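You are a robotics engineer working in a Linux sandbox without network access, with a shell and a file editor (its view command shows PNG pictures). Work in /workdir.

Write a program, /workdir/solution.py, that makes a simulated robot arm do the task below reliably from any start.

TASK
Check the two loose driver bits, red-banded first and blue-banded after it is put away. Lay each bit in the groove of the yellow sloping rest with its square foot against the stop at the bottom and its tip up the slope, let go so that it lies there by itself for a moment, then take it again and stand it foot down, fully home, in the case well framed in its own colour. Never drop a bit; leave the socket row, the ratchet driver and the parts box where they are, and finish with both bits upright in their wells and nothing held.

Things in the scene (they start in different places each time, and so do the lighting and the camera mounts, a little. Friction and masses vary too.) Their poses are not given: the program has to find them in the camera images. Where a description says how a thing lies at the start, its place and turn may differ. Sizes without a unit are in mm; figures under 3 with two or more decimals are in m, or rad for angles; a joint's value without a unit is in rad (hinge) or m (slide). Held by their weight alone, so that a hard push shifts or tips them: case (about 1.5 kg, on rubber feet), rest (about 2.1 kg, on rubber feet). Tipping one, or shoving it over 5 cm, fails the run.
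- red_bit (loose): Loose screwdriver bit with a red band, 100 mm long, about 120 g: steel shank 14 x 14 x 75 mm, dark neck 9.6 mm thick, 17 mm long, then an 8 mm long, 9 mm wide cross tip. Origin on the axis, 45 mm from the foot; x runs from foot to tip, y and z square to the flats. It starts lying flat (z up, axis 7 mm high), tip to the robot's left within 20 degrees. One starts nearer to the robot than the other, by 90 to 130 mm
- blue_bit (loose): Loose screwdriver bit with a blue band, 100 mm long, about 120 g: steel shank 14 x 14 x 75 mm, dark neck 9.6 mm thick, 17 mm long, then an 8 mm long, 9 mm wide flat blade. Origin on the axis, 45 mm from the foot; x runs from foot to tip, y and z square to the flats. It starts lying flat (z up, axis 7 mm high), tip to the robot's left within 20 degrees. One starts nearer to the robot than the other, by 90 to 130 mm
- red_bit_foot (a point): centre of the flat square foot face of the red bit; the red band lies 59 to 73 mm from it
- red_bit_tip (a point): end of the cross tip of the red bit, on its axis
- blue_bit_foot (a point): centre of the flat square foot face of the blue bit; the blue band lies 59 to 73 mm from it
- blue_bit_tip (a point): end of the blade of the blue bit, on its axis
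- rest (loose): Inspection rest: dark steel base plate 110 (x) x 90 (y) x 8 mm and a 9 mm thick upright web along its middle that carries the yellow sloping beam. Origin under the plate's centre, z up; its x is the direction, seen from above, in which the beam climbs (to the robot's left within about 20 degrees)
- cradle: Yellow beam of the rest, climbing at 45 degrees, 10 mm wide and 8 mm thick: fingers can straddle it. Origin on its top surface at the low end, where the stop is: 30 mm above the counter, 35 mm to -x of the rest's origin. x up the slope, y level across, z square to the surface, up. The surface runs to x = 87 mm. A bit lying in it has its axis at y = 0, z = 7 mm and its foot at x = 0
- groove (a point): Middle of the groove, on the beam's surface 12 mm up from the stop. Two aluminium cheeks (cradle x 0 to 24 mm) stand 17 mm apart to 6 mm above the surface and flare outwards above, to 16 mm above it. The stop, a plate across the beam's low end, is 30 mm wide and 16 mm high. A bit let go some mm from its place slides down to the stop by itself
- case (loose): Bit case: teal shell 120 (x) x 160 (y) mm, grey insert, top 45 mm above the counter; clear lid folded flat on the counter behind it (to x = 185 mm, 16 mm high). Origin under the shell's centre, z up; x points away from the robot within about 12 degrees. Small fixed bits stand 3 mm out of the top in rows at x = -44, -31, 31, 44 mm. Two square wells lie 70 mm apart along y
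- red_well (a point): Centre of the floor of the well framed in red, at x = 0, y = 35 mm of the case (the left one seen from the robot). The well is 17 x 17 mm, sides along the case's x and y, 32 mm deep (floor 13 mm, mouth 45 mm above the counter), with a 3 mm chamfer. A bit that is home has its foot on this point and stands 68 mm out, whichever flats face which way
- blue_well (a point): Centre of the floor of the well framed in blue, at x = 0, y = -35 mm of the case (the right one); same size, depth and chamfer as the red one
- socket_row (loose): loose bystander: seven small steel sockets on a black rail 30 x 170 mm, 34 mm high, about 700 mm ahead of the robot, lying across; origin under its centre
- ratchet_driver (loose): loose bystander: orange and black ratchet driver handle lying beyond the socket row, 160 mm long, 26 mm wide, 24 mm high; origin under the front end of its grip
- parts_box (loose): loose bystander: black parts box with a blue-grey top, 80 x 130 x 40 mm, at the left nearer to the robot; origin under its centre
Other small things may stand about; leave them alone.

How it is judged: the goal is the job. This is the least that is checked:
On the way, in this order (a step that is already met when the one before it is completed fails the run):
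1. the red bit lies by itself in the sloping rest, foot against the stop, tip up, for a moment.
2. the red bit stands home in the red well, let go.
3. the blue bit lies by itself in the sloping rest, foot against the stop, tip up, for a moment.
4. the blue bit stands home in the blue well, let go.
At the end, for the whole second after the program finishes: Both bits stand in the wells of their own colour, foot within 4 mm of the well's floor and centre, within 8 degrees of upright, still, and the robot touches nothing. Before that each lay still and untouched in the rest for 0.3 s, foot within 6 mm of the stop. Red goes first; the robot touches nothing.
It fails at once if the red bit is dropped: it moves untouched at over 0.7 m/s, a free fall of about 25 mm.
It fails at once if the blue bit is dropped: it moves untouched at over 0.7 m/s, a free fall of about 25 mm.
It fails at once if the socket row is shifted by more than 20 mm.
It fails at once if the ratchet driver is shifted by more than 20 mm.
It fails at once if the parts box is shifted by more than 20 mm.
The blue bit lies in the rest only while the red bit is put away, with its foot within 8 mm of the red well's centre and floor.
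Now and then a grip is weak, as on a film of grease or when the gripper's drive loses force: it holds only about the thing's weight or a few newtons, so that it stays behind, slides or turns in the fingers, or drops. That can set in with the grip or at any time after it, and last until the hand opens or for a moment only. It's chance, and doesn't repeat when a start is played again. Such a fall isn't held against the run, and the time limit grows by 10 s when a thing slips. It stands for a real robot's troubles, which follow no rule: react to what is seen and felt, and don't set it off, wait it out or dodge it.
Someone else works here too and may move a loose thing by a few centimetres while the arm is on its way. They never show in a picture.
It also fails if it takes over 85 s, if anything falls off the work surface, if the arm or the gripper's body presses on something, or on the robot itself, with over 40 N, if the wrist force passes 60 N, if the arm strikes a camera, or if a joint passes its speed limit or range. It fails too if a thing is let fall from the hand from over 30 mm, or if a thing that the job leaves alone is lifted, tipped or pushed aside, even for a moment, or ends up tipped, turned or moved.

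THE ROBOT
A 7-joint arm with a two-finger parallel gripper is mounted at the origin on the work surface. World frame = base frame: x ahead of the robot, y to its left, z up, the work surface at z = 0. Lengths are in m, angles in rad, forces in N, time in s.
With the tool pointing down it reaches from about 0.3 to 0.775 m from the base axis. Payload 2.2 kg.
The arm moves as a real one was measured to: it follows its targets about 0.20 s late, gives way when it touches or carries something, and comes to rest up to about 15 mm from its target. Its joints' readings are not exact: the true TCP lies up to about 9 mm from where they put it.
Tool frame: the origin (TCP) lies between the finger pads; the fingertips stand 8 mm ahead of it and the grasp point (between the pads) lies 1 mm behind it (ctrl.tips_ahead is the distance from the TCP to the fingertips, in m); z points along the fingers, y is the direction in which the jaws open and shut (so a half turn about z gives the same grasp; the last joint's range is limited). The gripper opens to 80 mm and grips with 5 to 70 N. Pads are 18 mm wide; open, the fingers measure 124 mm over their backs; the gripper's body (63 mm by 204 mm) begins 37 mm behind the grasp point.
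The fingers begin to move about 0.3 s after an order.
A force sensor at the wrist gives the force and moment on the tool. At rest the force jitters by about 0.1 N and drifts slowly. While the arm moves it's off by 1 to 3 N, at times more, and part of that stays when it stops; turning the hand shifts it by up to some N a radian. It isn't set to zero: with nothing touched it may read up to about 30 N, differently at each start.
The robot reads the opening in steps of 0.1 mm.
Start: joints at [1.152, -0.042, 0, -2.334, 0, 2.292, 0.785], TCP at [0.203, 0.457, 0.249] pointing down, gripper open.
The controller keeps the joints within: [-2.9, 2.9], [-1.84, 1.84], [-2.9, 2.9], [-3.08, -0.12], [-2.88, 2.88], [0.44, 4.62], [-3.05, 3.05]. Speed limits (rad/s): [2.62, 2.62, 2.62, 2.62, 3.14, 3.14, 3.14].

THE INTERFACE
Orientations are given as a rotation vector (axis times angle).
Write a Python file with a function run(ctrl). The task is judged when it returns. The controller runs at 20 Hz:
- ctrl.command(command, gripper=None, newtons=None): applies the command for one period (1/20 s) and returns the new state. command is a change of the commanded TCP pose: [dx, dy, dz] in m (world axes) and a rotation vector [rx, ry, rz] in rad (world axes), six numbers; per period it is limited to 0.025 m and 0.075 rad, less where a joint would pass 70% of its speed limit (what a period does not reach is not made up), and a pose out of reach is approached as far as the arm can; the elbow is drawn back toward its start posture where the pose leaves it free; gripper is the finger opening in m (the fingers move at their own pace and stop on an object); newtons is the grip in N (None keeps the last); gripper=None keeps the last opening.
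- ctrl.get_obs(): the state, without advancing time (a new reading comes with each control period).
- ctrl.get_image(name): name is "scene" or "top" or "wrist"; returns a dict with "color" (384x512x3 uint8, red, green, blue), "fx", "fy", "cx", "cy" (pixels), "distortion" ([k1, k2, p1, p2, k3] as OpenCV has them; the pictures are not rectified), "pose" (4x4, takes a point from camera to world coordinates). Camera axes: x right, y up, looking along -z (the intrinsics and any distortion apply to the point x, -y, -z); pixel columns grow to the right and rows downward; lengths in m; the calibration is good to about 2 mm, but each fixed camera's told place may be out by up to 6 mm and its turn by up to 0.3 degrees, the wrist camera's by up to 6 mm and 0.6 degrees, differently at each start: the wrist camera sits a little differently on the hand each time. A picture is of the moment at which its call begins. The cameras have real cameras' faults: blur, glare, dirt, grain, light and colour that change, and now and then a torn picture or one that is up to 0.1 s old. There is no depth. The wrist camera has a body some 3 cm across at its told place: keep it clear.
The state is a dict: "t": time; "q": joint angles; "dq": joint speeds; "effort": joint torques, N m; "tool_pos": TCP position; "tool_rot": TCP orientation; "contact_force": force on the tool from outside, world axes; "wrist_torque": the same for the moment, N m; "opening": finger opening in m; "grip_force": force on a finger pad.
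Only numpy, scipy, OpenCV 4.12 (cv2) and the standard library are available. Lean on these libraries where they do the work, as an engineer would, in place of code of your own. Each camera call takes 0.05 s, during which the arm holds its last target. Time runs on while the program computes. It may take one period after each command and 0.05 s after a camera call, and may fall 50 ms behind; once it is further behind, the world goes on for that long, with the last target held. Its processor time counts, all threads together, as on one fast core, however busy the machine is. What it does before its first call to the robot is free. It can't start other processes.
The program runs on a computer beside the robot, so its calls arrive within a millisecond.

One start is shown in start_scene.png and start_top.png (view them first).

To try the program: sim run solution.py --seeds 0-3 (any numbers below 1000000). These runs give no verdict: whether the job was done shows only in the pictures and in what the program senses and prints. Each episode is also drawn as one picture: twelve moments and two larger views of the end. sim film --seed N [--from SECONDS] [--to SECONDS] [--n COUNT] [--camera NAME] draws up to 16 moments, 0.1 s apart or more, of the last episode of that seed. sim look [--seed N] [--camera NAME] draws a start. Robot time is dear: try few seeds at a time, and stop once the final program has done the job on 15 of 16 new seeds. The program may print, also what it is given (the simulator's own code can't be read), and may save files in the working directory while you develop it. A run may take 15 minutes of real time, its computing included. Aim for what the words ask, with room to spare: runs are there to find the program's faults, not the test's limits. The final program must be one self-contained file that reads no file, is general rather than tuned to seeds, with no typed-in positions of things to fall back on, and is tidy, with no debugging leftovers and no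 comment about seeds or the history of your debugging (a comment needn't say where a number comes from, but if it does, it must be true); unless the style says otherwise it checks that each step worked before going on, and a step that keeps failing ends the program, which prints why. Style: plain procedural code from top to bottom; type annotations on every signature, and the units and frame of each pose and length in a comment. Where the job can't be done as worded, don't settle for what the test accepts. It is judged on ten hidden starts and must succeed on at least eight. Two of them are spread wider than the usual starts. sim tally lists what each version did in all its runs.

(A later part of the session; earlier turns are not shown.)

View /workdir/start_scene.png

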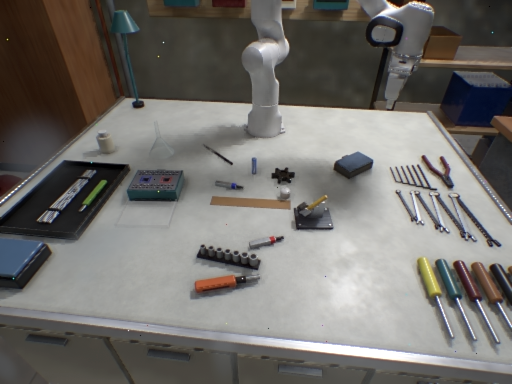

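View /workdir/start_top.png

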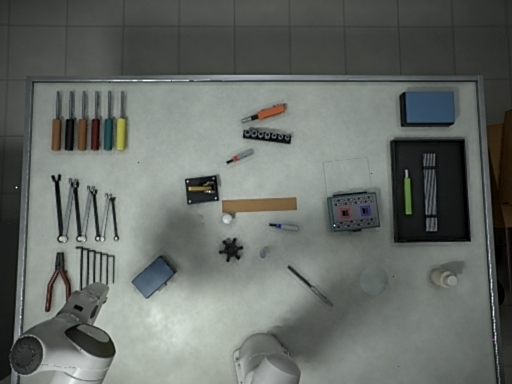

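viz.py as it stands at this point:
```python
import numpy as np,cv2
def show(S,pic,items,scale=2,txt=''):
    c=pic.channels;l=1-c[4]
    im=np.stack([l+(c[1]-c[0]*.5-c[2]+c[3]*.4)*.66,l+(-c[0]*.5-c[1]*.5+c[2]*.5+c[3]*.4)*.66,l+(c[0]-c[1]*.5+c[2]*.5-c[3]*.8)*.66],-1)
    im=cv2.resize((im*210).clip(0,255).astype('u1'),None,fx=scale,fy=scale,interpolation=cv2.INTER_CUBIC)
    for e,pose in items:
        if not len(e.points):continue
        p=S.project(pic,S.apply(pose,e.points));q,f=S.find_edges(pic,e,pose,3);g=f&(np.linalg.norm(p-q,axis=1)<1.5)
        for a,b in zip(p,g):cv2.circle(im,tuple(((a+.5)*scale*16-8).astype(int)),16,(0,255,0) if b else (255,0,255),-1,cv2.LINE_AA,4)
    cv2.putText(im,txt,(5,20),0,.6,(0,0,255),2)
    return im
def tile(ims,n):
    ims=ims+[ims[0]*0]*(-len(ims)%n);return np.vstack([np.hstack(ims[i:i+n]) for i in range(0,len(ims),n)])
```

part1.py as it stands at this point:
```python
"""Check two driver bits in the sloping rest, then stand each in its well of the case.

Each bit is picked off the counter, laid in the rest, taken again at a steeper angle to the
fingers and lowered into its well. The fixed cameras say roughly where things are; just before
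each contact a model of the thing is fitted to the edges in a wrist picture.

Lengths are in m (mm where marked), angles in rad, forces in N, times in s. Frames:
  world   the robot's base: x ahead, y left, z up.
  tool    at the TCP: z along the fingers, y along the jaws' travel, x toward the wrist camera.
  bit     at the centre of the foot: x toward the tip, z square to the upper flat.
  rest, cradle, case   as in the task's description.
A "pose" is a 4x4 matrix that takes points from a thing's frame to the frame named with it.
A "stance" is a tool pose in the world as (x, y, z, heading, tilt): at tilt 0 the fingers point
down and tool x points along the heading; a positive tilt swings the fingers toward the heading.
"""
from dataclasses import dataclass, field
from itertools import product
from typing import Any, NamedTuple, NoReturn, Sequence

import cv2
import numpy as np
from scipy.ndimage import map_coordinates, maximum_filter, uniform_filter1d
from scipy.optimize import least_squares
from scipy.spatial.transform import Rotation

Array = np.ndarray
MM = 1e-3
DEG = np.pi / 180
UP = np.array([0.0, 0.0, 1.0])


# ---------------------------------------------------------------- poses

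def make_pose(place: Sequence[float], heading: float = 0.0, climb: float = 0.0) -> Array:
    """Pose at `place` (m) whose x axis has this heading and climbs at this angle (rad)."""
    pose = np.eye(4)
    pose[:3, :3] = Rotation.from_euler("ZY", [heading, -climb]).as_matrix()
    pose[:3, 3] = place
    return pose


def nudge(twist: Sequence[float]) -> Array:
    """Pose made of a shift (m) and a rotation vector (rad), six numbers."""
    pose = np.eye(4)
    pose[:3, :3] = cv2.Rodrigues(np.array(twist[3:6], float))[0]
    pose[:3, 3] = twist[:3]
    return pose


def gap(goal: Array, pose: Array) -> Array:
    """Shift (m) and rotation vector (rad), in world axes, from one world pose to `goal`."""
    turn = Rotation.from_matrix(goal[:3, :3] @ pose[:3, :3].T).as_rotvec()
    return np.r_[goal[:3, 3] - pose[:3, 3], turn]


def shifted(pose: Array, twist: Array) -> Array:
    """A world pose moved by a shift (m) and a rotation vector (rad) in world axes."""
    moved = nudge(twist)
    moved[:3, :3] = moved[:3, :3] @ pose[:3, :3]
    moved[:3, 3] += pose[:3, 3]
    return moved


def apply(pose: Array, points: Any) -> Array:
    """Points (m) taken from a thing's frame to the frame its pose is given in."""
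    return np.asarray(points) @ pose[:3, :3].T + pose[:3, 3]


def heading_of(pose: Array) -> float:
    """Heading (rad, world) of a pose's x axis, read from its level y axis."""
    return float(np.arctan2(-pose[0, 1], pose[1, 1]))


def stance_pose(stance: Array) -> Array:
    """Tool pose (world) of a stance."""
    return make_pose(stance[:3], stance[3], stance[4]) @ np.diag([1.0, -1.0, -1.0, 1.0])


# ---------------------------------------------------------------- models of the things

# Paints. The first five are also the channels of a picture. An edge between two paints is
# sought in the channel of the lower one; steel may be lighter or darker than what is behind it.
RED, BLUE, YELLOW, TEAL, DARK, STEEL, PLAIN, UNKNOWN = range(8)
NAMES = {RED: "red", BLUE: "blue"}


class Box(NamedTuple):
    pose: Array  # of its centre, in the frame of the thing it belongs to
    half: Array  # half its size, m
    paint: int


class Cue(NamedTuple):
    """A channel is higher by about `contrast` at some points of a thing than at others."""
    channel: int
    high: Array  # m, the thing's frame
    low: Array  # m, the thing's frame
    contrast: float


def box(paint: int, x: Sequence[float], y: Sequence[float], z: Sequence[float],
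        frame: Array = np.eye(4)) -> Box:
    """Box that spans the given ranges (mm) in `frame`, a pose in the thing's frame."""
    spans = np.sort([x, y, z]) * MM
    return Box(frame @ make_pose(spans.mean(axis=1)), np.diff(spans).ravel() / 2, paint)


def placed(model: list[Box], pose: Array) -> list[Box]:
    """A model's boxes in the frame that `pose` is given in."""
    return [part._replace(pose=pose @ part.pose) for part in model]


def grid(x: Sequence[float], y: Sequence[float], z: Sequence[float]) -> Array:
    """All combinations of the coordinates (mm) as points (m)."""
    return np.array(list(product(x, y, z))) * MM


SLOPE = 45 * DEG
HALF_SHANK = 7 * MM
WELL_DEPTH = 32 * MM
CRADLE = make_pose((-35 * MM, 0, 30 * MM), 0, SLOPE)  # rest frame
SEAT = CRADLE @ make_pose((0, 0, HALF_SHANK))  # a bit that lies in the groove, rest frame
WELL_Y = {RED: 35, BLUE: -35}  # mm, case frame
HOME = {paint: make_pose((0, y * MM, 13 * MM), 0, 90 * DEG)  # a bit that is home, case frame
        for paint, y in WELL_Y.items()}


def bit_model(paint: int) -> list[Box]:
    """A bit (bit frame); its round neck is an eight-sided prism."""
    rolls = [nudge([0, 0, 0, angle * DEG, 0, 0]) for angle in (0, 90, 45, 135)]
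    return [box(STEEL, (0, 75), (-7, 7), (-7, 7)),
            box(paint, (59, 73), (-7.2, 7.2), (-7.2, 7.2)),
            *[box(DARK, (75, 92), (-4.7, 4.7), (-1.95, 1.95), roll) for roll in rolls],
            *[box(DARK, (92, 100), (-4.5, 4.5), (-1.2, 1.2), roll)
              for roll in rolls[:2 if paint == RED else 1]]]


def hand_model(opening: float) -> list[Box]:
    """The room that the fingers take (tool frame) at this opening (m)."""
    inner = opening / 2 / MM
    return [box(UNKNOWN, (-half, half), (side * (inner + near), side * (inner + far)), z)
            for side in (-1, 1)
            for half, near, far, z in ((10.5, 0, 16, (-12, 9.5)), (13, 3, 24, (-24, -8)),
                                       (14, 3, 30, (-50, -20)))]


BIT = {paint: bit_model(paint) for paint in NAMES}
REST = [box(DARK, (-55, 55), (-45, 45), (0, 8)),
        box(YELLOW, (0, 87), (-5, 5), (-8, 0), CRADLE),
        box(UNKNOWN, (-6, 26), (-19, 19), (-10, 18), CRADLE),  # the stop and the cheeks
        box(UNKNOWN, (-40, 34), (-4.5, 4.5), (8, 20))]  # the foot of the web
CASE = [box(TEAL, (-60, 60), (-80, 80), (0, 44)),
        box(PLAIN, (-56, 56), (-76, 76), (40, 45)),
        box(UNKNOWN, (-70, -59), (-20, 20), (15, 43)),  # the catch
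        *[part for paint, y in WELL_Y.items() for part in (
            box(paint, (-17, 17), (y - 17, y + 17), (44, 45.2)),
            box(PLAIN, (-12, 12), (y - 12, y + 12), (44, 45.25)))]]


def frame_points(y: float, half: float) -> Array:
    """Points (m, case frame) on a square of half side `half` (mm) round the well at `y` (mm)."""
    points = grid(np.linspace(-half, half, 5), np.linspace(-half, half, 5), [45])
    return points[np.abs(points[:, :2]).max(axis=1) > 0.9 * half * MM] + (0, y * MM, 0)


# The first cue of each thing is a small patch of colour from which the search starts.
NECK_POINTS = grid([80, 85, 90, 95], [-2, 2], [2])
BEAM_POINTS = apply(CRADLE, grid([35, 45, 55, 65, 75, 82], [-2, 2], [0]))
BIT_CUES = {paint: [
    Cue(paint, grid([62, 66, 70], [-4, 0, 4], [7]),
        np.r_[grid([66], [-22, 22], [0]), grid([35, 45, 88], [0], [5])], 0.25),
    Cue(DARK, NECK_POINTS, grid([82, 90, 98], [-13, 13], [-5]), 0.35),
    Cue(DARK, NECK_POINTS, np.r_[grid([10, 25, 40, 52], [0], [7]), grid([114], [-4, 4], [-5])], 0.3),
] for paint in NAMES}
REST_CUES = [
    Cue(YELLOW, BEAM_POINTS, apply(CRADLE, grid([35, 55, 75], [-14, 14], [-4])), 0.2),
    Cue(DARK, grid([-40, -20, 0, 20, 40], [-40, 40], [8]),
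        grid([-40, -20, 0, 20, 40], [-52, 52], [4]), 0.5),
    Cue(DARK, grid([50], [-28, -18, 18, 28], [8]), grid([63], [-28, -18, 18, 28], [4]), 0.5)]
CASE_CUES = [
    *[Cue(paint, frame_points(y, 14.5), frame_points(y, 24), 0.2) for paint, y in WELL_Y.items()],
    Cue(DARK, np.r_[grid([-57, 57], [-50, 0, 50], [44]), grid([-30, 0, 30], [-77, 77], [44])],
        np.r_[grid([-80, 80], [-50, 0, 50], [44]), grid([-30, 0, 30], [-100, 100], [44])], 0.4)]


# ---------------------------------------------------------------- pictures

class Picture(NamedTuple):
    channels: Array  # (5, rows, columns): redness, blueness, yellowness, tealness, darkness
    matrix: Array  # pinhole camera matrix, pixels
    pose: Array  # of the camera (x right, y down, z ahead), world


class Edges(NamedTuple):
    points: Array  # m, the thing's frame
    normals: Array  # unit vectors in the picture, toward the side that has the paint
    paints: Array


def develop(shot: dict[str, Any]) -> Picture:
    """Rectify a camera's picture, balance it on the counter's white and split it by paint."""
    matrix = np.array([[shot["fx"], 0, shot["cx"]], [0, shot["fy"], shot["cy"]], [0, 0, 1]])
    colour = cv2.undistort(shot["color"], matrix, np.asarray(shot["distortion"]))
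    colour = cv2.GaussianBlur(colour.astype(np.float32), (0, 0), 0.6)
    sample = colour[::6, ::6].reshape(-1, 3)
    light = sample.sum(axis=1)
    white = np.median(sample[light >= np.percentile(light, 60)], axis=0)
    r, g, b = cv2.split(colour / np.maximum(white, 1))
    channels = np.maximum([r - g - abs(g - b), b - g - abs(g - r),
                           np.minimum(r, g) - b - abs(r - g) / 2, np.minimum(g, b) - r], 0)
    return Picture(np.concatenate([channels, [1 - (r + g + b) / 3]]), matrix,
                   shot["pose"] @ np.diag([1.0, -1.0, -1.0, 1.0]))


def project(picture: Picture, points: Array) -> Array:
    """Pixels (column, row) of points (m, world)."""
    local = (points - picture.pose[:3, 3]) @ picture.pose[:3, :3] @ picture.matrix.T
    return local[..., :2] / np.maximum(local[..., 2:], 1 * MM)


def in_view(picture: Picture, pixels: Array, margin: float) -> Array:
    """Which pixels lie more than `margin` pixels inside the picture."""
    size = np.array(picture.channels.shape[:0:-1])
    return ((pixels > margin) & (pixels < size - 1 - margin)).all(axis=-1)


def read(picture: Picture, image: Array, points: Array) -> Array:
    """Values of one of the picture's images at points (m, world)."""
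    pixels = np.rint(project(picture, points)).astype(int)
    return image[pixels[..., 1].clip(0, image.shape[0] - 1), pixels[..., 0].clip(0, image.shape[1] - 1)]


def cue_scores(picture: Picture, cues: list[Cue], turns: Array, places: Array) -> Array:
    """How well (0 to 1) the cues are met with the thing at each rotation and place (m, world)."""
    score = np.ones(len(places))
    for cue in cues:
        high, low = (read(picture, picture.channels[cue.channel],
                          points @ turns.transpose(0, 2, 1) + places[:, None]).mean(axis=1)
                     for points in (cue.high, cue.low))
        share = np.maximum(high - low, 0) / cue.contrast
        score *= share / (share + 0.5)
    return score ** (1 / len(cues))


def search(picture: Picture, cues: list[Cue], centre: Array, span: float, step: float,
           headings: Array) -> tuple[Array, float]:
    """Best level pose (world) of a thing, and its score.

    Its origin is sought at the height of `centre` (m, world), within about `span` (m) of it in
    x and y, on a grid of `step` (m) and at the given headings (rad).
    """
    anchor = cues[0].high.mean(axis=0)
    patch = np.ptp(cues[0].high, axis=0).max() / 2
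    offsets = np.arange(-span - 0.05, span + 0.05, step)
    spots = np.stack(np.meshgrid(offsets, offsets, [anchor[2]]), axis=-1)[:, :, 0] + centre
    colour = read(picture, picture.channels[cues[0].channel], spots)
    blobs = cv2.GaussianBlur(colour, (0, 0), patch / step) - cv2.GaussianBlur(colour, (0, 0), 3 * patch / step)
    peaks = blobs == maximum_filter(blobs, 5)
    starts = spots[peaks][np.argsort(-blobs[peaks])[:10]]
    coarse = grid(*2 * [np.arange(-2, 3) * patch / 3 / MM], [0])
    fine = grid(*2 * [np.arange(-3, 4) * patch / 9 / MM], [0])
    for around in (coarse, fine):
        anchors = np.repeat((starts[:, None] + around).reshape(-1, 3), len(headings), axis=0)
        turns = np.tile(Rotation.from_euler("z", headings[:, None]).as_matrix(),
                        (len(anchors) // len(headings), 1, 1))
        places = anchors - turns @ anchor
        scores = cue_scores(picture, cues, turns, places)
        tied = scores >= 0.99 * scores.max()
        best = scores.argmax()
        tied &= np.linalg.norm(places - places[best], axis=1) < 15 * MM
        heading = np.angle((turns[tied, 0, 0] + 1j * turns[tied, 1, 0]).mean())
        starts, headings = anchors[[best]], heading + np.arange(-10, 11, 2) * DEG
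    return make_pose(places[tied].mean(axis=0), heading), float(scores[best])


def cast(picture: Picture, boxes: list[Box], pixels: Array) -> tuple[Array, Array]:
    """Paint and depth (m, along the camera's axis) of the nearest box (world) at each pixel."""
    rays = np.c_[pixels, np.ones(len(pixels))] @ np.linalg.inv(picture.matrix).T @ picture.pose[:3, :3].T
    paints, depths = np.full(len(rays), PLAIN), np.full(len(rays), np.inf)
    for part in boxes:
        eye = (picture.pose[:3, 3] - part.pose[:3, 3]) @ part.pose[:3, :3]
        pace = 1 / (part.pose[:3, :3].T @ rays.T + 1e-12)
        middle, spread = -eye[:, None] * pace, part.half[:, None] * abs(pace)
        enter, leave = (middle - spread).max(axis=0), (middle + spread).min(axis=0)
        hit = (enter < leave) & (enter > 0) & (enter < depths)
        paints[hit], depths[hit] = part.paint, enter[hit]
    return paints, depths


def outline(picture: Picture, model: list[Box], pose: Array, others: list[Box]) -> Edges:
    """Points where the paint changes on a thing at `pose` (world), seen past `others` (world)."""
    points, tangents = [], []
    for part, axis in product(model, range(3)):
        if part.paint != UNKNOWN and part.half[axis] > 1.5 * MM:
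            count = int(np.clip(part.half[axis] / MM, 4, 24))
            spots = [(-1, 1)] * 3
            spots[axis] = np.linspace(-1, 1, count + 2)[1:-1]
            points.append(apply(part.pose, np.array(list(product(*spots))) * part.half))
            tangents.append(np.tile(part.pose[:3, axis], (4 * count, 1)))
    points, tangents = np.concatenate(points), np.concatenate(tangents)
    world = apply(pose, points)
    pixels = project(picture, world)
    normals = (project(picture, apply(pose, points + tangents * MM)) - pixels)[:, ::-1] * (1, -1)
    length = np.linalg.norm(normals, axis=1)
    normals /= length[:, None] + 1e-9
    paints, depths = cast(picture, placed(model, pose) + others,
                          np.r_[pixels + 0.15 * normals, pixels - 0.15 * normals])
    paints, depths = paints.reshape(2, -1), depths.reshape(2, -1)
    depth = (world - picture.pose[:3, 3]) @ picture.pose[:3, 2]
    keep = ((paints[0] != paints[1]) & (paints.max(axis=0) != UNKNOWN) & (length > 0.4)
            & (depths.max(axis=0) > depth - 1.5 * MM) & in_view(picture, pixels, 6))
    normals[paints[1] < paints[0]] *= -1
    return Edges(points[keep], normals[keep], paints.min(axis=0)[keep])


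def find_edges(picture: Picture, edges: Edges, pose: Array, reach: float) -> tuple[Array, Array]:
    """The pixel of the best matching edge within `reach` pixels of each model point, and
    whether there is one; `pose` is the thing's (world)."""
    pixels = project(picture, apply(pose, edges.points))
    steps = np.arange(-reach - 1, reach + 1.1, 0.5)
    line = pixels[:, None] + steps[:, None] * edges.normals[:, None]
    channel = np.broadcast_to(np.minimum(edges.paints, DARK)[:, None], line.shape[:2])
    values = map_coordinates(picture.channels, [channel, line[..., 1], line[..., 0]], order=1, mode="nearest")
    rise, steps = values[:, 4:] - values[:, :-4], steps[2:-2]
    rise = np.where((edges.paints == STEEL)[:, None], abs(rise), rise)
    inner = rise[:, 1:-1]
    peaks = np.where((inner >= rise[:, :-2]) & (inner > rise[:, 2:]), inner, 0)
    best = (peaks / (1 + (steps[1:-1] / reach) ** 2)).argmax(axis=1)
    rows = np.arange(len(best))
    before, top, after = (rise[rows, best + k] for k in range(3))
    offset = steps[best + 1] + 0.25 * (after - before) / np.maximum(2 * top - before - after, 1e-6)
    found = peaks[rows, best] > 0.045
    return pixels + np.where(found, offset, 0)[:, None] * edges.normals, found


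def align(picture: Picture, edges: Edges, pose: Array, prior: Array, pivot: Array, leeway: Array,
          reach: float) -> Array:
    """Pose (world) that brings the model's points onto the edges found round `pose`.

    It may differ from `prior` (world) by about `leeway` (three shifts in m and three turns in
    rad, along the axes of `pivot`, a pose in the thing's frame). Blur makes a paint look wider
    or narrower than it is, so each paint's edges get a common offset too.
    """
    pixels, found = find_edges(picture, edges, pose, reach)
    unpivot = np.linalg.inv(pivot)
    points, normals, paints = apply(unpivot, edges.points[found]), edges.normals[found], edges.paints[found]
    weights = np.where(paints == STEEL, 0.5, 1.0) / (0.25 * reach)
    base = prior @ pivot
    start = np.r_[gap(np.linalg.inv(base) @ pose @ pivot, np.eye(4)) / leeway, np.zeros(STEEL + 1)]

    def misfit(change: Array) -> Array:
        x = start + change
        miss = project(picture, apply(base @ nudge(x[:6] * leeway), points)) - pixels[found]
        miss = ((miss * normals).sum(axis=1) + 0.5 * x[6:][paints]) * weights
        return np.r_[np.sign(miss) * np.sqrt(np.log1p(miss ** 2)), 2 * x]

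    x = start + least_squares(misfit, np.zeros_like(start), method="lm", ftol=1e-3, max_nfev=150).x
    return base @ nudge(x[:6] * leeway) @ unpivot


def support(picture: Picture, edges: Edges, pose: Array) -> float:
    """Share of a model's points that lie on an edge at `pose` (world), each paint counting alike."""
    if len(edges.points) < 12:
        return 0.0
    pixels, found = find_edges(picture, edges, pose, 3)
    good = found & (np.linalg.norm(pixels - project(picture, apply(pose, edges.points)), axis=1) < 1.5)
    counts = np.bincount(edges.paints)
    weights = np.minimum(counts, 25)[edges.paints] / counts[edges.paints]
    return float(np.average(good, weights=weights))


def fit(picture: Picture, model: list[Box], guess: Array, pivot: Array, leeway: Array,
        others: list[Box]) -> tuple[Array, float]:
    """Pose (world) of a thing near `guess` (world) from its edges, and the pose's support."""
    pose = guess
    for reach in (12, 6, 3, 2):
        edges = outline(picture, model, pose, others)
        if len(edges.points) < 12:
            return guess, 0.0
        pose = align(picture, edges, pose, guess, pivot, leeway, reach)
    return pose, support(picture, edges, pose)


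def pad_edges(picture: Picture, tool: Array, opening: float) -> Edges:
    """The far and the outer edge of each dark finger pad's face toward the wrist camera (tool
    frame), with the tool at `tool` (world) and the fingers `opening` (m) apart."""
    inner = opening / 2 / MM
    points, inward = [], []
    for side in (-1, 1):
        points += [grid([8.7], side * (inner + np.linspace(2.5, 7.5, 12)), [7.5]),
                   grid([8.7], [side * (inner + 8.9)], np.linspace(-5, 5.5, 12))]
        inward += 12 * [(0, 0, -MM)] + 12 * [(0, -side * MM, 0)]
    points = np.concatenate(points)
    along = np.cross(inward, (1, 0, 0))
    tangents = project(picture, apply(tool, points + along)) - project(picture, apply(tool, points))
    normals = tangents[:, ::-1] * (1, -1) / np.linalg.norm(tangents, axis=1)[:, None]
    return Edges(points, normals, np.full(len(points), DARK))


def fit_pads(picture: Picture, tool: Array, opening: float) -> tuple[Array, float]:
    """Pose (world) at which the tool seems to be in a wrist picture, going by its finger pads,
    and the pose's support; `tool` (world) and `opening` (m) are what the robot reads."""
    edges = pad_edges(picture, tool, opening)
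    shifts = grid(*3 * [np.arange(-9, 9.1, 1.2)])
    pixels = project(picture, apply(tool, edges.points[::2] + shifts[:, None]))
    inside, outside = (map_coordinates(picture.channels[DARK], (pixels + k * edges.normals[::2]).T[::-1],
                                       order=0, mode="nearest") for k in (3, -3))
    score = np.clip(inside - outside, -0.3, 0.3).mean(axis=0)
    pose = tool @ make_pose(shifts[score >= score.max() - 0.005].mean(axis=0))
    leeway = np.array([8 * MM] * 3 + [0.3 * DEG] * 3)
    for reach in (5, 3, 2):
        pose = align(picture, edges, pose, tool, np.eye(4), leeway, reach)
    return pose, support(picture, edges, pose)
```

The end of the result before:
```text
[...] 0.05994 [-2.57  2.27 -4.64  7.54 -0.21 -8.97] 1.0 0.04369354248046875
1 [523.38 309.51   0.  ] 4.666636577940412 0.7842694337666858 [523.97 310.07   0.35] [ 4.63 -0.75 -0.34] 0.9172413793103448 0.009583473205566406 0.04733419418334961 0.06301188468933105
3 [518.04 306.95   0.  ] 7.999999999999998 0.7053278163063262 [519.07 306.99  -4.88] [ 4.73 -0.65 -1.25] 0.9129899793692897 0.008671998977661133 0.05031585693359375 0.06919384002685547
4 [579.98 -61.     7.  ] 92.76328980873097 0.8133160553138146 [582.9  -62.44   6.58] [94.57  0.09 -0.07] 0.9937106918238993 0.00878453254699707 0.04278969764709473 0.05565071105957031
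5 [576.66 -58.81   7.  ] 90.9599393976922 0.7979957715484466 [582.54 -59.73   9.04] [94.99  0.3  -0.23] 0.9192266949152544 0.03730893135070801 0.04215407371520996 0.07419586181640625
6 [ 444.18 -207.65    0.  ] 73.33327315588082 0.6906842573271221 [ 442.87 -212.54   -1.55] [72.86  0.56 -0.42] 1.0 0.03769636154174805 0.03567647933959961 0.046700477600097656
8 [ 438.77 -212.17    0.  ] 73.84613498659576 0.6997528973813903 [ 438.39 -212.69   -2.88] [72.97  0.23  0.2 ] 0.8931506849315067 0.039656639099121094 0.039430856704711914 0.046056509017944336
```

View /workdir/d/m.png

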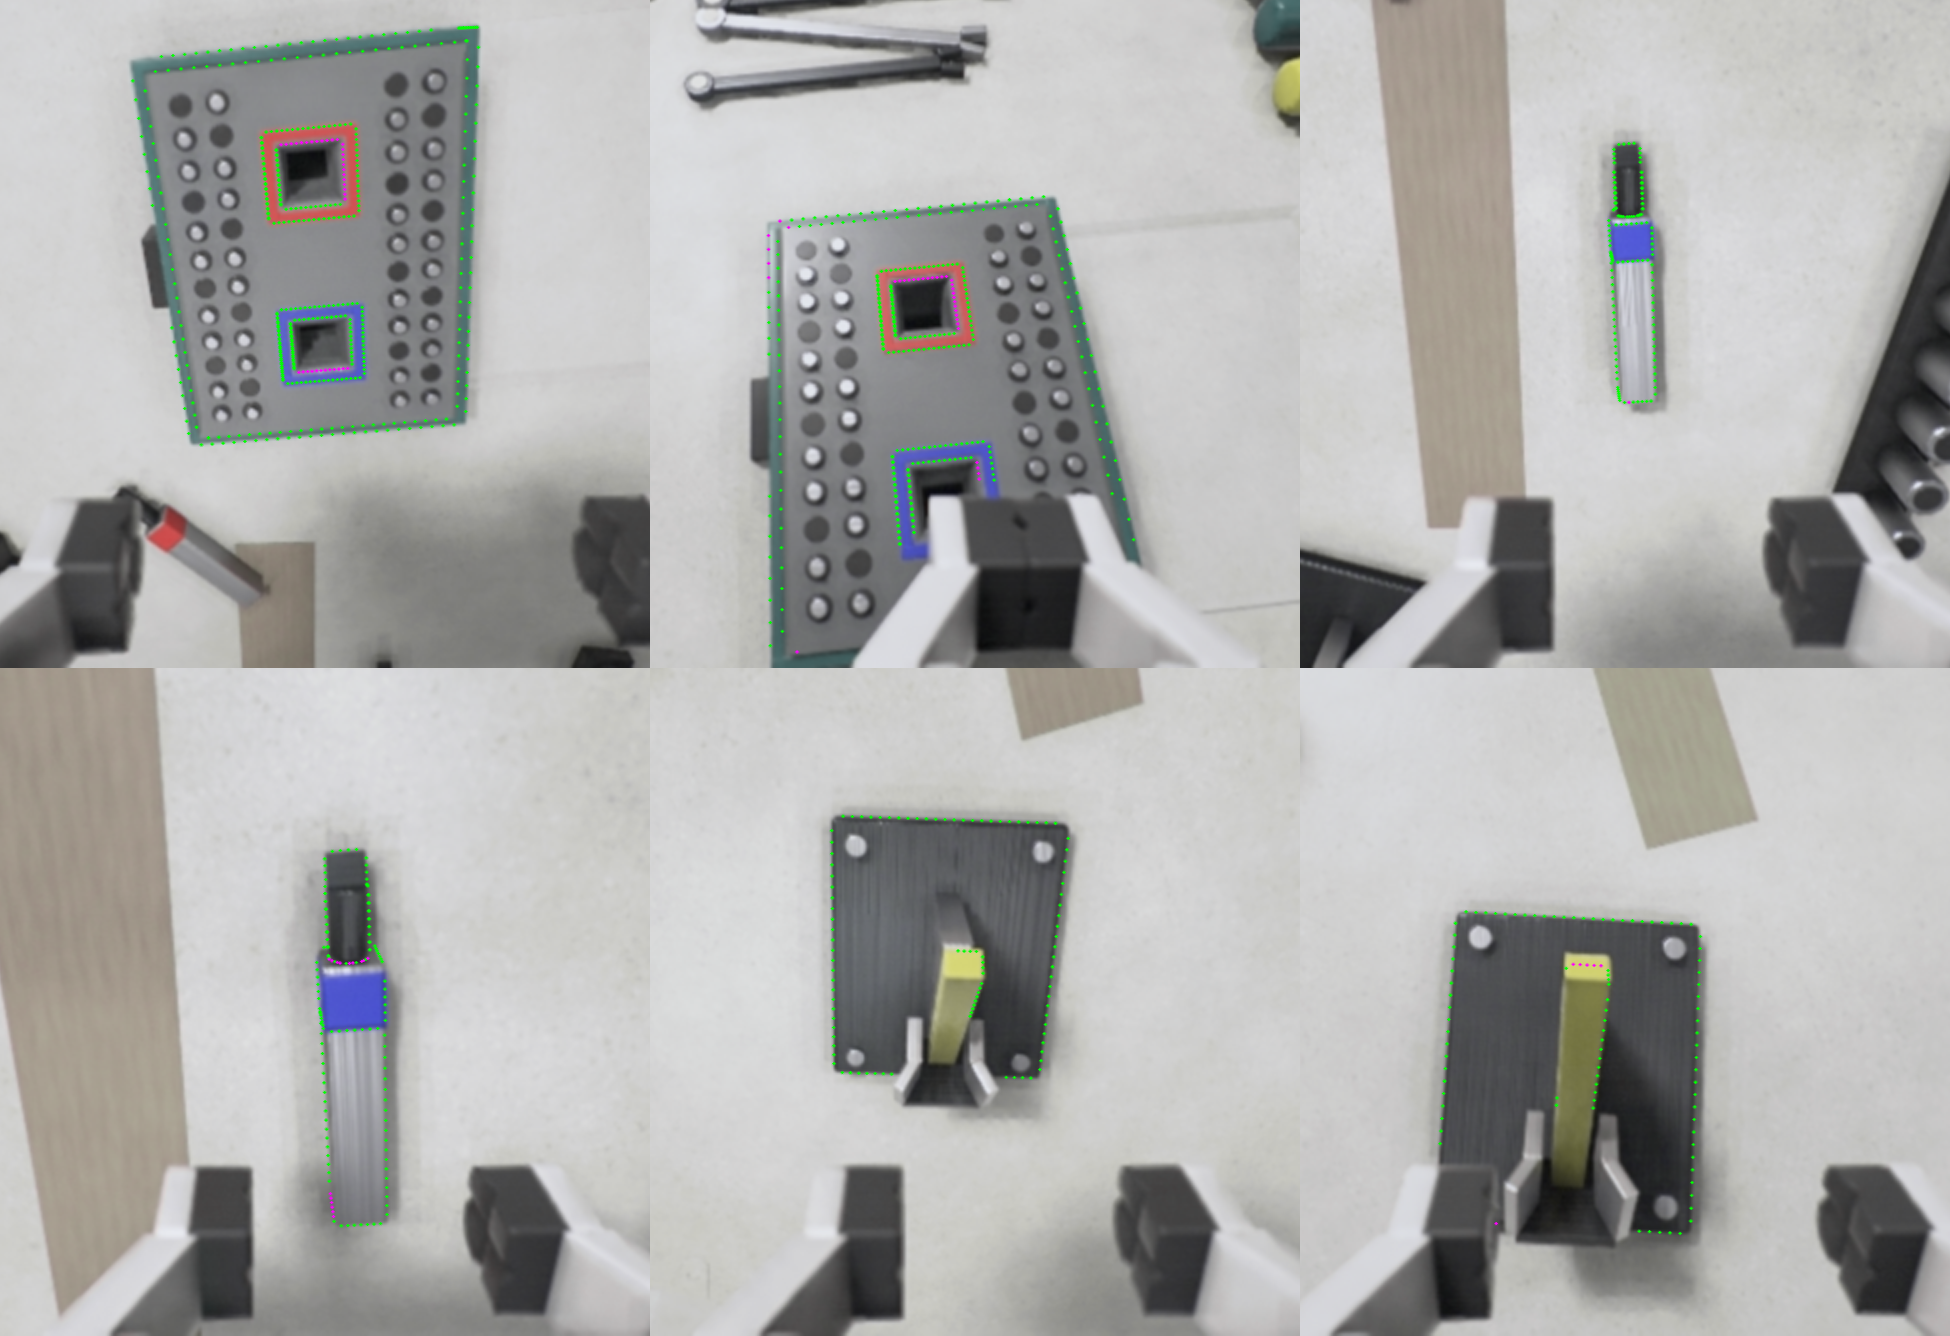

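```bash
cd /workdir; python3 - <<'E'
s=open('part1.py').read()
s=s.replace('''CRADLE),  # the stop and the cheeks
        box(UNKNOWN, (-40, 34), (-4.5, 4.5), (8, 20))]  # the foot of the web''','''CRADLE)]  # the stop and the cheeks''')
s=s.replace("(-12, 12), (y - 12, y + 12)","(-12.5, 12.5), (y - 12.5, y + 12.5)").replace("(-17, 17), (y - 17, y + 17)","(-17.3, 17.3), (y - 17.3, y + 17.3)")
open('part1.py','w').write(s)
E
cat > part2.py <<'E'


# ---------------------------------------------------------------- the arm

PERIOD = 0.05  # s
FAST, BRISK, SLOW = 0.42, 0.15, 0.05  # m/s
TURN_RATE = 1.15  # rad/s
BLEND = 7  # periods over which a path's corners are rounded
GRIP_FORCE = 40.0  # N
JAWS_OPEN = 34 * MM
TOUCH, BUMP = 7.0, 18.0  # N: changes of the wrist force that end a careful move, and any move

# Links as (a in m, d in m, alpha in rad), in modified Denavit-Hartenberg form.
LINKS = [(0, 0.333, 0), (0, 0, -90 * DEG), (0, 0.316, 90 * DEG), (0.0825, 0, 90 * DEG),
         (-0.0825, 0.384, -90 * DEG), (0, 0, 90 * DEG), (0.088, 0, 90 * DEG)]
FLANGE = 0.107  # m beyond the last joint
# The arm acts like springs in the joints and at the flange that pull against dry friction.
JOINT_SPRINGS = np.diag([40, 30, 50, 25, 35, 25, 10])  # N m/rad
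FLANGE_SPRINGS = np.diag([400, 400, 400, 15, 15, 15])  # N/m, N m/rad
FRICTION = np.array([0.65, 1.15, 0.6, 1.1, 0.95, 0.45, 0.4])  # N m


@dataclass
class Robot:
    ctrl: Any
    state: dict[str, Any]  # the latest reading
    stance: Array  # where the tool should be
    expected: Array  # tool pose (world) that a frictionless arm would have reached by now
    commanded: Array  # tool pose (world) that the controller holds
    trim: Array = field(default_factory=lambda: np.zeros(6))  # m, rad, world axes
    mount: Array = field(default_factory=lambda: np.eye(4))  # true wrist camera in the told one's frame
    jaws: float = JAWS_OPEN  # ordered opening, m
    grip: Array | None = None  # pose of the held bit, tool frame


def tool_pose(robot: Robot) -> Array:
    """Tool pose (world) as the joints read it."""
    return nudge(np.r_[robot.state["tool_pos"], robot.state["tool_rot"]])


def friction_lead(robot: Robot, remaining: Array) -> Array:
    """How far (m, rad, world axes) the command must lead for the joints to overcome their
    friction in the direction of the `remaining` motion (m, rad, world axes)."""
    frame, axes, origins = np.eye(4), [], []
    for (a, d, alpha), angle in zip(LINKS, robot.state["q"]):
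        frame = frame @ nudge([a, 0, 0, alpha, 0, 0]) @ nudge([0, 0, d, 0, 0, angle])
        axes.append(frame[:3, 2])
        origins.append(frame[:3, 3])
    at_tool, at_flange = (np.c_[np.cross(axes, point - np.array(origins)), axes].T
                          for point in (robot.state["tool_pos"], apply(frame, (0, 0, FLANGE))))
    stiffness = JOINT_SPRINGS + at_flange.T @ FLANGE_SPRINGS @ at_flange
    direction = np.tanh(np.linalg.pinv(at_tool) @ remaining / 0.004)
    return at_tool @ np.linalg.solve(stiffness, FRICTION * direction)


def step(robot: Robot, stance: Array) -> None:
    """Steer toward a stance for one period."""
    goal, tool = stance_pose(stance), tool_pose(robot)
    error = gap(robot.expected, tool)
    advance = 0.26 * gap(stance_pose(robot.stance), robot.expected)
    pace = np.sum((advance / PERIOD / np.repeat([0.1, 0.3], 3)) ** 2)
    robot.trim += error * PERIOD / (1 + pace)
    robot.expected, robot.stance = shifted(robot.expected, advance), stance
    target = shifted(goal, robot.trim + 0.3 * error + friction_lead(robot, gap(goal, tool)))
    change = gap(target, robot.commanded)
    change /= max(1, np.linalg.norm(change[:3]) / 0.0245, np.linalg.norm(change[3:]) / 0.074)
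    robot.commanded = shifted(robot.commanded, change)
    robot.state = robot.ctrl.command(change, robot.jaws, GRIP_FORCE)


def holds_bit(robot: Robot) -> bool:
    """Whether the jaws are as far apart as a bit's shank or neck is thick."""
    return 8 * MM < robot.state["opening"] < 17 * MM


def move(robot: Robot, legs: list[tuple[Array, float]], limit: float = BUMP, within: float = np.inf) -> bool:
    """Follow legs of (stance, speed in m/s) and come to rest, if possible `within` (m) of the end.

    Stops where it is and returns False if the force changes by `limit` (N) or the bit is lost.
    """
    knots = np.array([robot.stance] + [stance for stance, _ in legs])
    spans = np.diff(knots, axis=0)
    durations = np.hypot(np.linalg.norm(spans[:, :3], axis=1) / [speed for _, speed in legs],
                         np.linalg.norm(spans[:, 3:], axis=1) / TURN_RATE)
    times = np.r_[0, np.cumsum(durations + 1e-6)]
    clock = np.arange(1 - BLEND // 2, times[-1] / PERIOD + BLEND // 2 + 1) * PERIOD
    path = uniform_filter1d(np.array([np.interp(clock, times, values) for values in knots.T]).T,
                            BLEND, axis=0, mode="nearest")
    path = np.r_[path, np.tile(knots[-1], (24, 1))]
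    free = force = np.array(robot.state["contact_force"])
    trail = []
    for count, stance in enumerate(path):
        step(robot, stance)
        trail.append(tool_pose(robot))
        force = (force + robot.state["contact_force"]) / 2
        if np.linalg.norm(force - free) > limit or (robot.grip is not None and not holds_bit(robot)):
            halt(robot)
            return False
        if count >= len(clock):
            drift = gap(trail[-1], trail[-3])
            still = np.linalg.norm(drift[:3]) < 0.6 * MM and np.linalg.norm(drift[3:]) < 0.15 * DEG
            if still and np.linalg.norm(trail[-1][:3, 3] - stance[:3]) < within:
                break
    return True


def present_stance(robot: Robot) -> Array:
    """The stance that the tool has, with its heading unwrapped near the ordered one."""
    tool = tool_pose(robot)
    turn = heading_of(tool) + np.pi - robot.stance[3]
    heading = robot.stance[3] + (turn + np.pi) % (2 * np.pi) - np.pi
    return np.r_[tool[:3, 3], heading, np.arctan2(tool[2, 0], -tool[2, 2])]


def halt(robot: Robot) -> None:
    """Bring the target back to where the tool is and wait for the arm to stop."""
    stance = present_stance(robot)
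    robot.stance, robot.expected = stance, tool_pose(robot)
    for _ in range(8):
        step(robot, stance)


def raised(stance: Array, shift: Array) -> Array:
    """A stance moved by `shift` (m, world)."""
    return stance + np.r_[shift, 0, 0]


def travel(robot: Robot, goal: Array, height: float, exit_leg: Array = 30 * MM * UP) -> bool:
    """Leave along `exit_leg` (m, world), cross with the TCP at `height` (m) or more, come to `goal`."""
    clear = raised(robot.stance, exit_leg)
    legs = [(clear, BRISK)]
    distance = np.linalg.norm(goal[:2] - clear[:2])
    for end, share in ((clear, min(0.3, 0.03 / distance)), (goal, max(0.7, 1 - 0.03 / distance))):
        via = clear + share * (goal - clear)
        via[2] = max(height, end[2])
        legs.append((via, FAST))
    return move(robot, legs + [(goal, FAST * 0.6)])


def set_jaws(robot: Robot, opening: float) -> None:
    """Order an opening (m) and wait until the fingers have stopped."""
    robot.jaws, robot.grip = opening, None
    history = []
    for _ in range(30):
        step(robot, robot.stance)
        history.append(robot.state["opening"])
        if len(history) > 9 and np.ptp(history[-3:]) < 0.5 * MM:
            break


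# ---------------------------------------------------------------- looking

SURE, LIKELY = 0.85, 0.55  # supports of a fit that needs no second opinion, and of a usable one
# Leeways: m along, then rad about, x, y and z of the pivot.
STANDING = np.array([20 * MM, 20 * MM, 10 * MM, 1 * DEG, 1 * DEG, 10 * DEG])
GRIPPED = np.array([2 * MM, 0.7 * MM, 1.5 * MM, 0.5 * DEG, 3 * DEG, 0.7 * DEG])
REACH_CENTRE, REACH_SPAN = np.array([0.52, 0.0, 0.0]), 0.42  # m, world: where things are sought


def give_up(reason: str) -> NoReturn:
    """End the program."""
    raise RuntimeError(reason)


def wrist_picture(robot: Robot) -> Picture:
    """A wrist picture with the camera's corrected pose."""
    picture = develop(robot.ctrl.get_image("wrist"))
    robot.state = robot.ctrl.get_obs()
    return picture._replace(pose=picture.pose @ robot.mount)


def calibrate_wrist(robot: Robot) -> float:
    """Correct the wrist camera's pose on the hand from the finger pads; returns the support."""
    picture = wrist_picture(robot)
    tool = tool_pose(robot)
    seen, quality = fit_pads(picture, tool, robot.state["opening"])
    if quality >= SURE:
        robot.mount = robot.mount @ np.linalg.inv(picture.pose) @ tool @ np.linalg.inv(seen) @ picture.pose
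    return quality


def in_the_way(robot: Robot, paint: int) -> list[Box]:
    """The fingers and the held bit, if any, as boxes (world) that hide what is behind them."""
    boxes = hand_model(robot.state["opening"])
    if robot.grip is not None:
        boxes += [part._replace(half=part.half + 1.5 * MM, paint=UNKNOWN)
                  for part in placed(BIT[paint], robot.grip)]
    return placed(boxes, tool_pose(robot))


def sight(robot: Robot, paint: int, model: list[Box], cues: list[Cue], guess: Array,
          pivot: Array) -> Array | None:
    """Pose (world) of a thing that stands level some cm from `guess` (world), by the wrist camera."""
    guess = make_pose(guess[:3, 3], heading_of(guess))
    best, quality = None, LIKELY
    for _ in range(3):
        picture, others = wrist_picture(robot), in_the_way(robot, paint)
        for fresh in (False, True):
            start = guess if not fresh else search(
                picture, cues, guess[:3, 3], 0.07, 2 * MM, heading_of(guess) + np.arange(-60, 61, 10) * DEG)[0]
            pose, score = fit(picture, model, start, pivot, STANDING, others)
            if score > quality:
                best, quality = pose, score
            if quality >= SURE:
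                return best
        if quality > (SURE + LIKELY) / 2:
            break
    return best


def check_grip(robot: Robot, paint: int) -> bool:
    """Measure how the bit sits in the fingers; False if it is not seen there."""
    for _ in range(2):
        picture, tool = wrist_picture(robot), tool_pose(robot)
        fingers = placed(hand_model(robot.state["opening"]), tool)
        pivot = make_pose((np.linalg.inv(robot.grip)[0, 3], 0, 0))
        pose, quality = fit(picture, BIT[paint], tool @ robot.grip, pivot, GRIPPED, fingers)
        if quality >= LIKELY:
            robot.grip = np.linalg.inv(tool) @ pose
            return True
    return False


# ---------------------------------------------------------------- the steps

FLAT_GRASP = (45 * MM, 3.5 * MM, 0.0)  # m from the foot, m from the TCP to the axis, rad
STEEP_GRASP = (66 * MM, 2 * MM, 60 * DEG)
CROSSING = 0.16  # m: the TCP's height between places


@dataclass
class Scene:
    rest: Array  # pose, world
    case: Array  # pose, world
    bits: dict[int, Array]  # poses, world


def grip_of(along: float, ahead: float, angle: float) -> Array:
    """Pose (tool frame) of a bit whose axis, `along` (m) from the foot, lies `ahead` (m) of the
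    TCP, and whose tip is turned by `angle` (rad) from tool x toward the wrist."""
    return (make_pose((0, 0, ahead)) @ np.diag([1.0, -1.0, -1.0, 1.0])
            @ make_pose((0, 0, 0), 0, angle) @ make_pose((-along, 0, 0)))


def grip_angle(grip: Array) -> float:
    """Angle (rad) from tool x toward the wrist of a bit whose pose in the tool frame is `grip`."""
    return float(np.arctan2(-grip[2, 0], grip[0, 0]))


def stance_for(bit: Array, climb: float, grip: Array, along: float = 0.0) -> Array:
    """Stance that puts a bit held at `grip` (tool frame) at the pose `bit` (world), climbing at
    `climb` (rad); the two agree exactly on the axis, `along` (m) from the foot."""
    heading = (heading_of(bit) + 135 * DEG) % (2 * np.pi) - 135 * DEG
    stance = np.array([0, 0, 0, heading, climb - grip_angle(grip)])
    return raised(stance, apply(bit, (along, 0, 0)) - apply(stance_pose(stance) @ grip, (along, 0, 0)))


def close_on(robot: Robot, bit: Array, grasp: tuple[float, float, float]) -> bool:
    """Close the jaws on a bit that lies at `bit` (world), about as `grasp` says."""
    set_jaws(robot, 0.0)
    seen = np.linalg.inv(tool_pose(robot)) @ bit
    x, _, z = apply(seen, (grasp[0], 0, 0))
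    robot.grip = make_pose((x, 0, 0)) @ grip_of(grasp[0], z, grip_angle(seen))
    return holds_bit(robot)


def survey(robot: Robot) -> Scene:
    """Find the rest, the case and the bits, roughly, with the top camera."""
    picture = develop(robot.ctrl.get_image("top"))
    around = np.arange(-60, 61, 10) * DEG
    rest, _ = search(picture, REST_CUES, REACH_CENTRE, REACH_SPAN, 4 * MM, 90 * DEG + around * 0.75)
    case, _ = search(picture, CASE_CUES, REACH_CENTRE, REACH_SPAN, 4 * MM, around * 0.75)
    bits = {paint: search(picture, BIT_CUES[paint], REACH_CENTRE + HALF_SHANK * UP, 0.2, 4 * MM,
                          90 * DEG + around)[0] for paint in NAMES}
    return Scene(rest, case, bits)


def pick_up(robot: Robot, scene: Scene, paint: int) -> bool:
    """Take a bit that lies flat."""
    grip, along = grip_of(*FLAT_GRASP), FLAT_GRASP[0]
    hover = 60 * MM * UP
    travel(robot, raised(stance_for(scene.bits[paint], 0, grip, along), hover), CROSSING)
    for _ in range(3):
        bit = sight(robot, paint, BIT[paint], BIT_CUES[paint], scene.bits[paint], make_pose((along, 0, 0)))
        if bit is None:
            return False
        scene.bits[paint], grasp = bit, stance_for(bit, 0, grip, along)
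        if np.linalg.norm(grasp[:2] - robot.stance[:2]) < 15 * MM and abs(grasp[3] - robot.stance[3]) < 15 * DEG:
            break
        move(robot, [(raised(grasp, hover), BRISK)])
    if not move(robot, [(raised(grasp, 28 * MM * UP), BRISK), (grasp, 1.5 * SLOW)], TOUCH, 1.2 * MM):
        return False
    return close_on(robot, bit, FLAT_GRASP)


def lay_in_rest(robot: Robot, scene: Scene, paint: int) -> bool:
    """Lay the held bit in the groove and let go."""
    def above(x: float, y: float, z: float) -> Array:
        return stance_for(scene.rest @ SEAT @ make_pose((x * MM, y * MM, z * MM)), SLOPE, robot.grip, 25 * MM)

    if not travel(robot, above(10, 10, 55), CROSSING) or not check_grip(robot, paint):
        return False
    for _ in range(3):
        rest = sight(robot, paint, REST, REST_CUES, scene.rest, make_pose((0, 0, 40 * MM)))
        if rest is None:
            return False
        scene.rest = rest
        if np.linalg.norm(above(10, 10, 55)[:3] - robot.stance[:3]) < 18 * MM:
            break
        move(robot, [(above(10, 10, 55), BRISK)])
    move(robot, [(above(6, 0, 26), BRISK), (above(4, 0, 8), SLOW), (above(1.5, 0, 0), 0.6 * SLOW)], TOUCH, 1.5 * MM)
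    set_jaws(robot, JAWS_OPEN)
    return True


def take_from_rest(robot: Robot, scene: Scene, paint: int) -> bool:
    """Take the bit in the groove again, with the fingers reaching down along it."""
    grip, along = grip_of(*STEEP_GRASP), STEEP_GRASP[0]

    def behind(distance: float) -> Array:
        grasp = stance_for(scene.rest @ SEAT, SLOPE, grip, along)
        return raised(grasp, -distance * stance_pose(grasp)[:3, 2])

    wrist_picture(robot)
    move(robot, [(raised(robot.stance, 20 * MM * (scene.rest @ SEAT)[:3, 2]), BRISK), (behind(45 * MM), FAST)])
    rest = sight(robot, paint, REST + placed(BIT[paint], SEAT), REST_CUES, scene.rest, make_pose((0, 0, 60 * MM)))
    if rest is None:
        return False
    scene.rest = rest
    if not move(robot, [(behind(30 * MM), SLOW * 1.5), (behind(0), SLOW * 1.5)], TOUCH, 1.2 * MM):
        return False
    return close_on(robot, rest @ SEAT, STEEP_GRASP)


def stand_in_well(robot: Robot, scene: Scene, paint: int) -> bool:
    """Lower the held bit into its well and let go."""
    def above(height: float) -> Array:
        return stance_for(scene.case @ HOME[paint] @ make_pose((height, 0, 0)), 90 * DEG, robot.grip)

    model = CASE + (placed(BIT[RED], HOME[RED]) if paint == BLUE else [])
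    if not travel(robot, above(WELL_DEPTH + 30 * MM), 0.21 if paint == BLUE else CROSSING) or not check_grip(robot, paint):
        return False
    for _ in range(3):
        case = sight(robot, paint, model, CASE_CUES, scene.case, make_pose((0, WELL_Y[paint] * MM, 45 * MM)))
        if case is None:
            return False
        scene.case = case
        if np.linalg.norm(above(WELL_DEPTH + 30 * MM)[:3] - robot.stance[:3]) < 18 * MM:
            break
        move(robot, [(above(WELL_DEPTH + 30 * MM), BRISK)])
    move(robot, [(above(WELL_DEPTH + 8 * MM), 1.5 * SLOW)], TOUCH, 1.2 * MM)
    wrist_picture(robot)
    move(robot, [(above(WELL_DEPTH - 8 * MM), 0.6 * SLOW), (above(-1 * MM), SLOW)], TOUCH)
    wrist_picture(robot)
    set_jaws(robot, JAWS_OPEN)
    move(robot, [(raised(robot.stance, -45 * MM * stance_pose(robot.stance)[:3, 2]), BRISK)])
    wrist_picture(robot)
    return True


def run(ctrl: Any) -> None:
    """Do the job, red bit first."""
    state = ctrl.get_obs()
    tool = nudge(np.r_[state["tool_pos"], state["tool_rot"]])
    robot = Robot(ctrl, state, np.r_[tool[:3, 3], np.arctan2(tool[1, 0], tool[0, 0]), 0], tool, tool)
    calibrate_wrist(robot)
    scene = survey(robot)
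    for paint in NAMES:
        for action in (pick_up, lay_in_rest, take_from_rest, stand_in_well):
            if not action(robot, scene, paint):
                print("failed", action.__name__)
                return
E
cat > dbg.py <<'E'

# ---- development wrapper
import pickle as _pk, time as _tm, os as _os
np.set_printoptions(precision=1,suppress=True,linewidth=200)
_L=dict(obs=[],shots=[],fits=[],ev=[]);_G=globals()
class _C:
    def __init__(s,c): s.c=c;s.tips_ahead=c.tips_ahead
    def get_obs(s): return s.c.get_obs()
    def command(s,*a):
        o=s.c.command(*a);_L['obs'].append(dict(o,stance=_L['robot'].stance.copy(),trim=_L['robot'].trim.copy(),jaws=a[1]));return o
    def get_image(s,n):
        im=s.c.get_image(n);_L['shots'].append((n,im,s.c.get_obs()));return im
_R=Robot
def Robot(*a,**k):
    _L['robot']=_R(*a,**k);return _L['robot']
def _ev(*a): _L['ev'].append('%5.1f '%_L['robot'].state['t']+' '.join(str(x) for x in a))
def _wrap(n):
    f=_G[n]
    def g(*a,**k):
        r0=_L.get('robot');g0=None if r0.grip is None else r0.grip.copy();f0=np.array(r0.state['contact_force']);n0=len(_L['obs'])
        if n in _STEPS:_ev('>>',n,*[x for x in a if isinstance(x,int)])
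        r=f(*a,**k)
        if n=='fit':
            _L['fits'].append((len(_L['shots'])-1,a[0].pose,a[1:],r))
            _ev('   fit#%d'%(len(_L['fits'])-1),len(a[1]),'q=%.2f'%r[1],(r[0]@a[3])[:3,3]*1000,'d',gap(r[0]@a[3],a[2]@a[3])*np.repeat([1000,57.3],3))
        elif n=='move':
            F=np.array([o['contact_force'] for o in _L['obs'][n0:]])-f0
            _ev('  move',r,'err',gap(tool_pose(r0),stance_pose(a[1][-1][0]))*np.repeat([1000,57.3],3),'dF',F[-1],'max %.1f'%np.linalg.norm(F,axis=1).max(),'open %.1f grip %.0f'%(r0.state['opening']*1e3,r0.state['grip_force']))
        elif n=='check_grip':
            d=lambda G:None if G is None else np.r_[G[:3,3]*1000,grip_angle(G)/DEG]
            _ev('  grip',r,d(g0),'->',d(r0.grip))
        elif n=='calibrate_wrist': _ev('  calib',r,gap(r0.mount,np.eye(4))*np.repeat([1000,57.3],3))
        elif n=='set_jaws': _ev('  jaws %.1f grip %.0f'%(r0.state['opening']*1e3,r0.state['grip_force']))
        elif n=='search': _ev('   search',r[0][:3,3]*1000,'%.0f %.2f'%(heading_of(r[0])/DEG,r[1]))
        elif n in _STEPS:
            _ev('<<',n,r if isinstance(r,(bool,str,np.bool_)) else '')
        return r
    _G[n]=g
_STEPS=[n for n in 'pick_up lay_in_rest take_from_rest stand_in_well find_bit put_down is_home lies_in_rest relocate'.split() if n in _G]
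for _n in _STEPS+'fit move check_grip calibrate_wrist set_jaws search'.split():_wrap(_n)
_run=run
def run(ctrl):
    try:_run(_C(ctrl))
    finally:
        r=_L.pop('robot');tag='%d'%(_tm.time()*1000%1e8)
        _L['fits']=[(i,p,([tuple(b) for b in a[0]],*a[1:4],[tuple(b) for b in a[4]]),res) for i,p,a,res in _L['fits']];_L['mount']=r.mount
        _pk.dump(_L,open('d/r_%s.pkl'%tag,'wb'));open('d/r_%s.txt'%tag,'w').write('\n'.join(_L['ev'])+'\n')
        print('LOG',tag,' | '.join(' '.join(e.split()) for e in _L['ev'] if ('<<' in e and 'True' not in e) or 'False' in e))
E
cat > mk.sh <<'E'
cat part1.py part2.py > solution.py; cat solution.py dbg.py > dev.py
E
cat > ov.py <<'E'
import sys,pickle,solution as S
from solution import *
from viz import *
L=pickle.load(open(f'd/r_{sys.argv[1]}.pkl','rb'));ims=[]
idx=[int(a) for a in sys.argv[2:]] or range(len(L['fits']))
for k in idx:
    i,p,a,(T,q)=L['fits'][k];pic=develop(L['shots'][i][1])._replace(pose=p)
    im=show(S,pic,[(outline(pic,[Box(*b) for b in a[0]],T,[Box(*b) for b in a[4]]),T)])[100:768,200:900].copy()
    cv2.putText(im,'#%d t=%.1f q=%.2f'%(k,L['shots'][i][2]['t'],q),(5,20),0,.6,(0,0,255),2);ims.append(im)
cv2.imwrite('d/m.png',tile(ims,3 if len(ims)<10 else 4))
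E
sh mk.sh; sim run dev.py --seeds 0; cat $(ls -t d/r_*.txt|head -1)
```

```text
seed 0: ran (6.71 s, 0.46 s of it while the program computed)
  peaks (forces smoothed over 0.04 s; joint_speed as a share of its limit): {'wrist_N': 16.59, 'joint_speed': 0.51}
  printed:
    failed g
    LOG 17982284 5.4 move False err [ 0.5 0.8 1.9 0.1 0. -0.2] dF [ 0.1 -0.1 0.2] max 14.4 open 34.0 grip 0 | 5.4 << pick_up False
seed 0 drawn, picture: /workdir/pics/film_3_0.png
1 run
  0.2   calib 1.0 [-2.2 -3.9  2.9  0.   0.   0.1]
  0.2    search [ 442.4 -202.3    0. ] 73 0.68
  0.2    search [521.  314.3   0. ] 6 0.51
  0.2    search [490.3 100.6   7. ] 133 0.75
  0.2    search [574.4 -54.7   7. ] 91 0.71
  0.2 >> pick_up 0
  3.9   move True err [-0.6  0.6  0.4 -0.1  0.1  0.1] dF [-1.6 -0.8  0. ] max 3.4 open 34.0 grip 0
  4.0    fit#0 8 q=0.82 [464.8 131.7   8.5] d [ 5.1 -1.9  1.5  0.1 -0.9  3. ]
  4.0    search [496.1  96.6   7. ] 134 0.81
  4.0    fit#1 8 q=0.84 [465.9 131.    6.9] d [ 1.   1.8 -0.1 -0.1 -1.   2. ]
  5.4   move False err [ 0.5  0.8  1.9  0.1  0.  -0.2] dF [ 0.1 -0.1  0.2] max 14.4 open 34.0 grip 0
  5.4 << pick_up False
```

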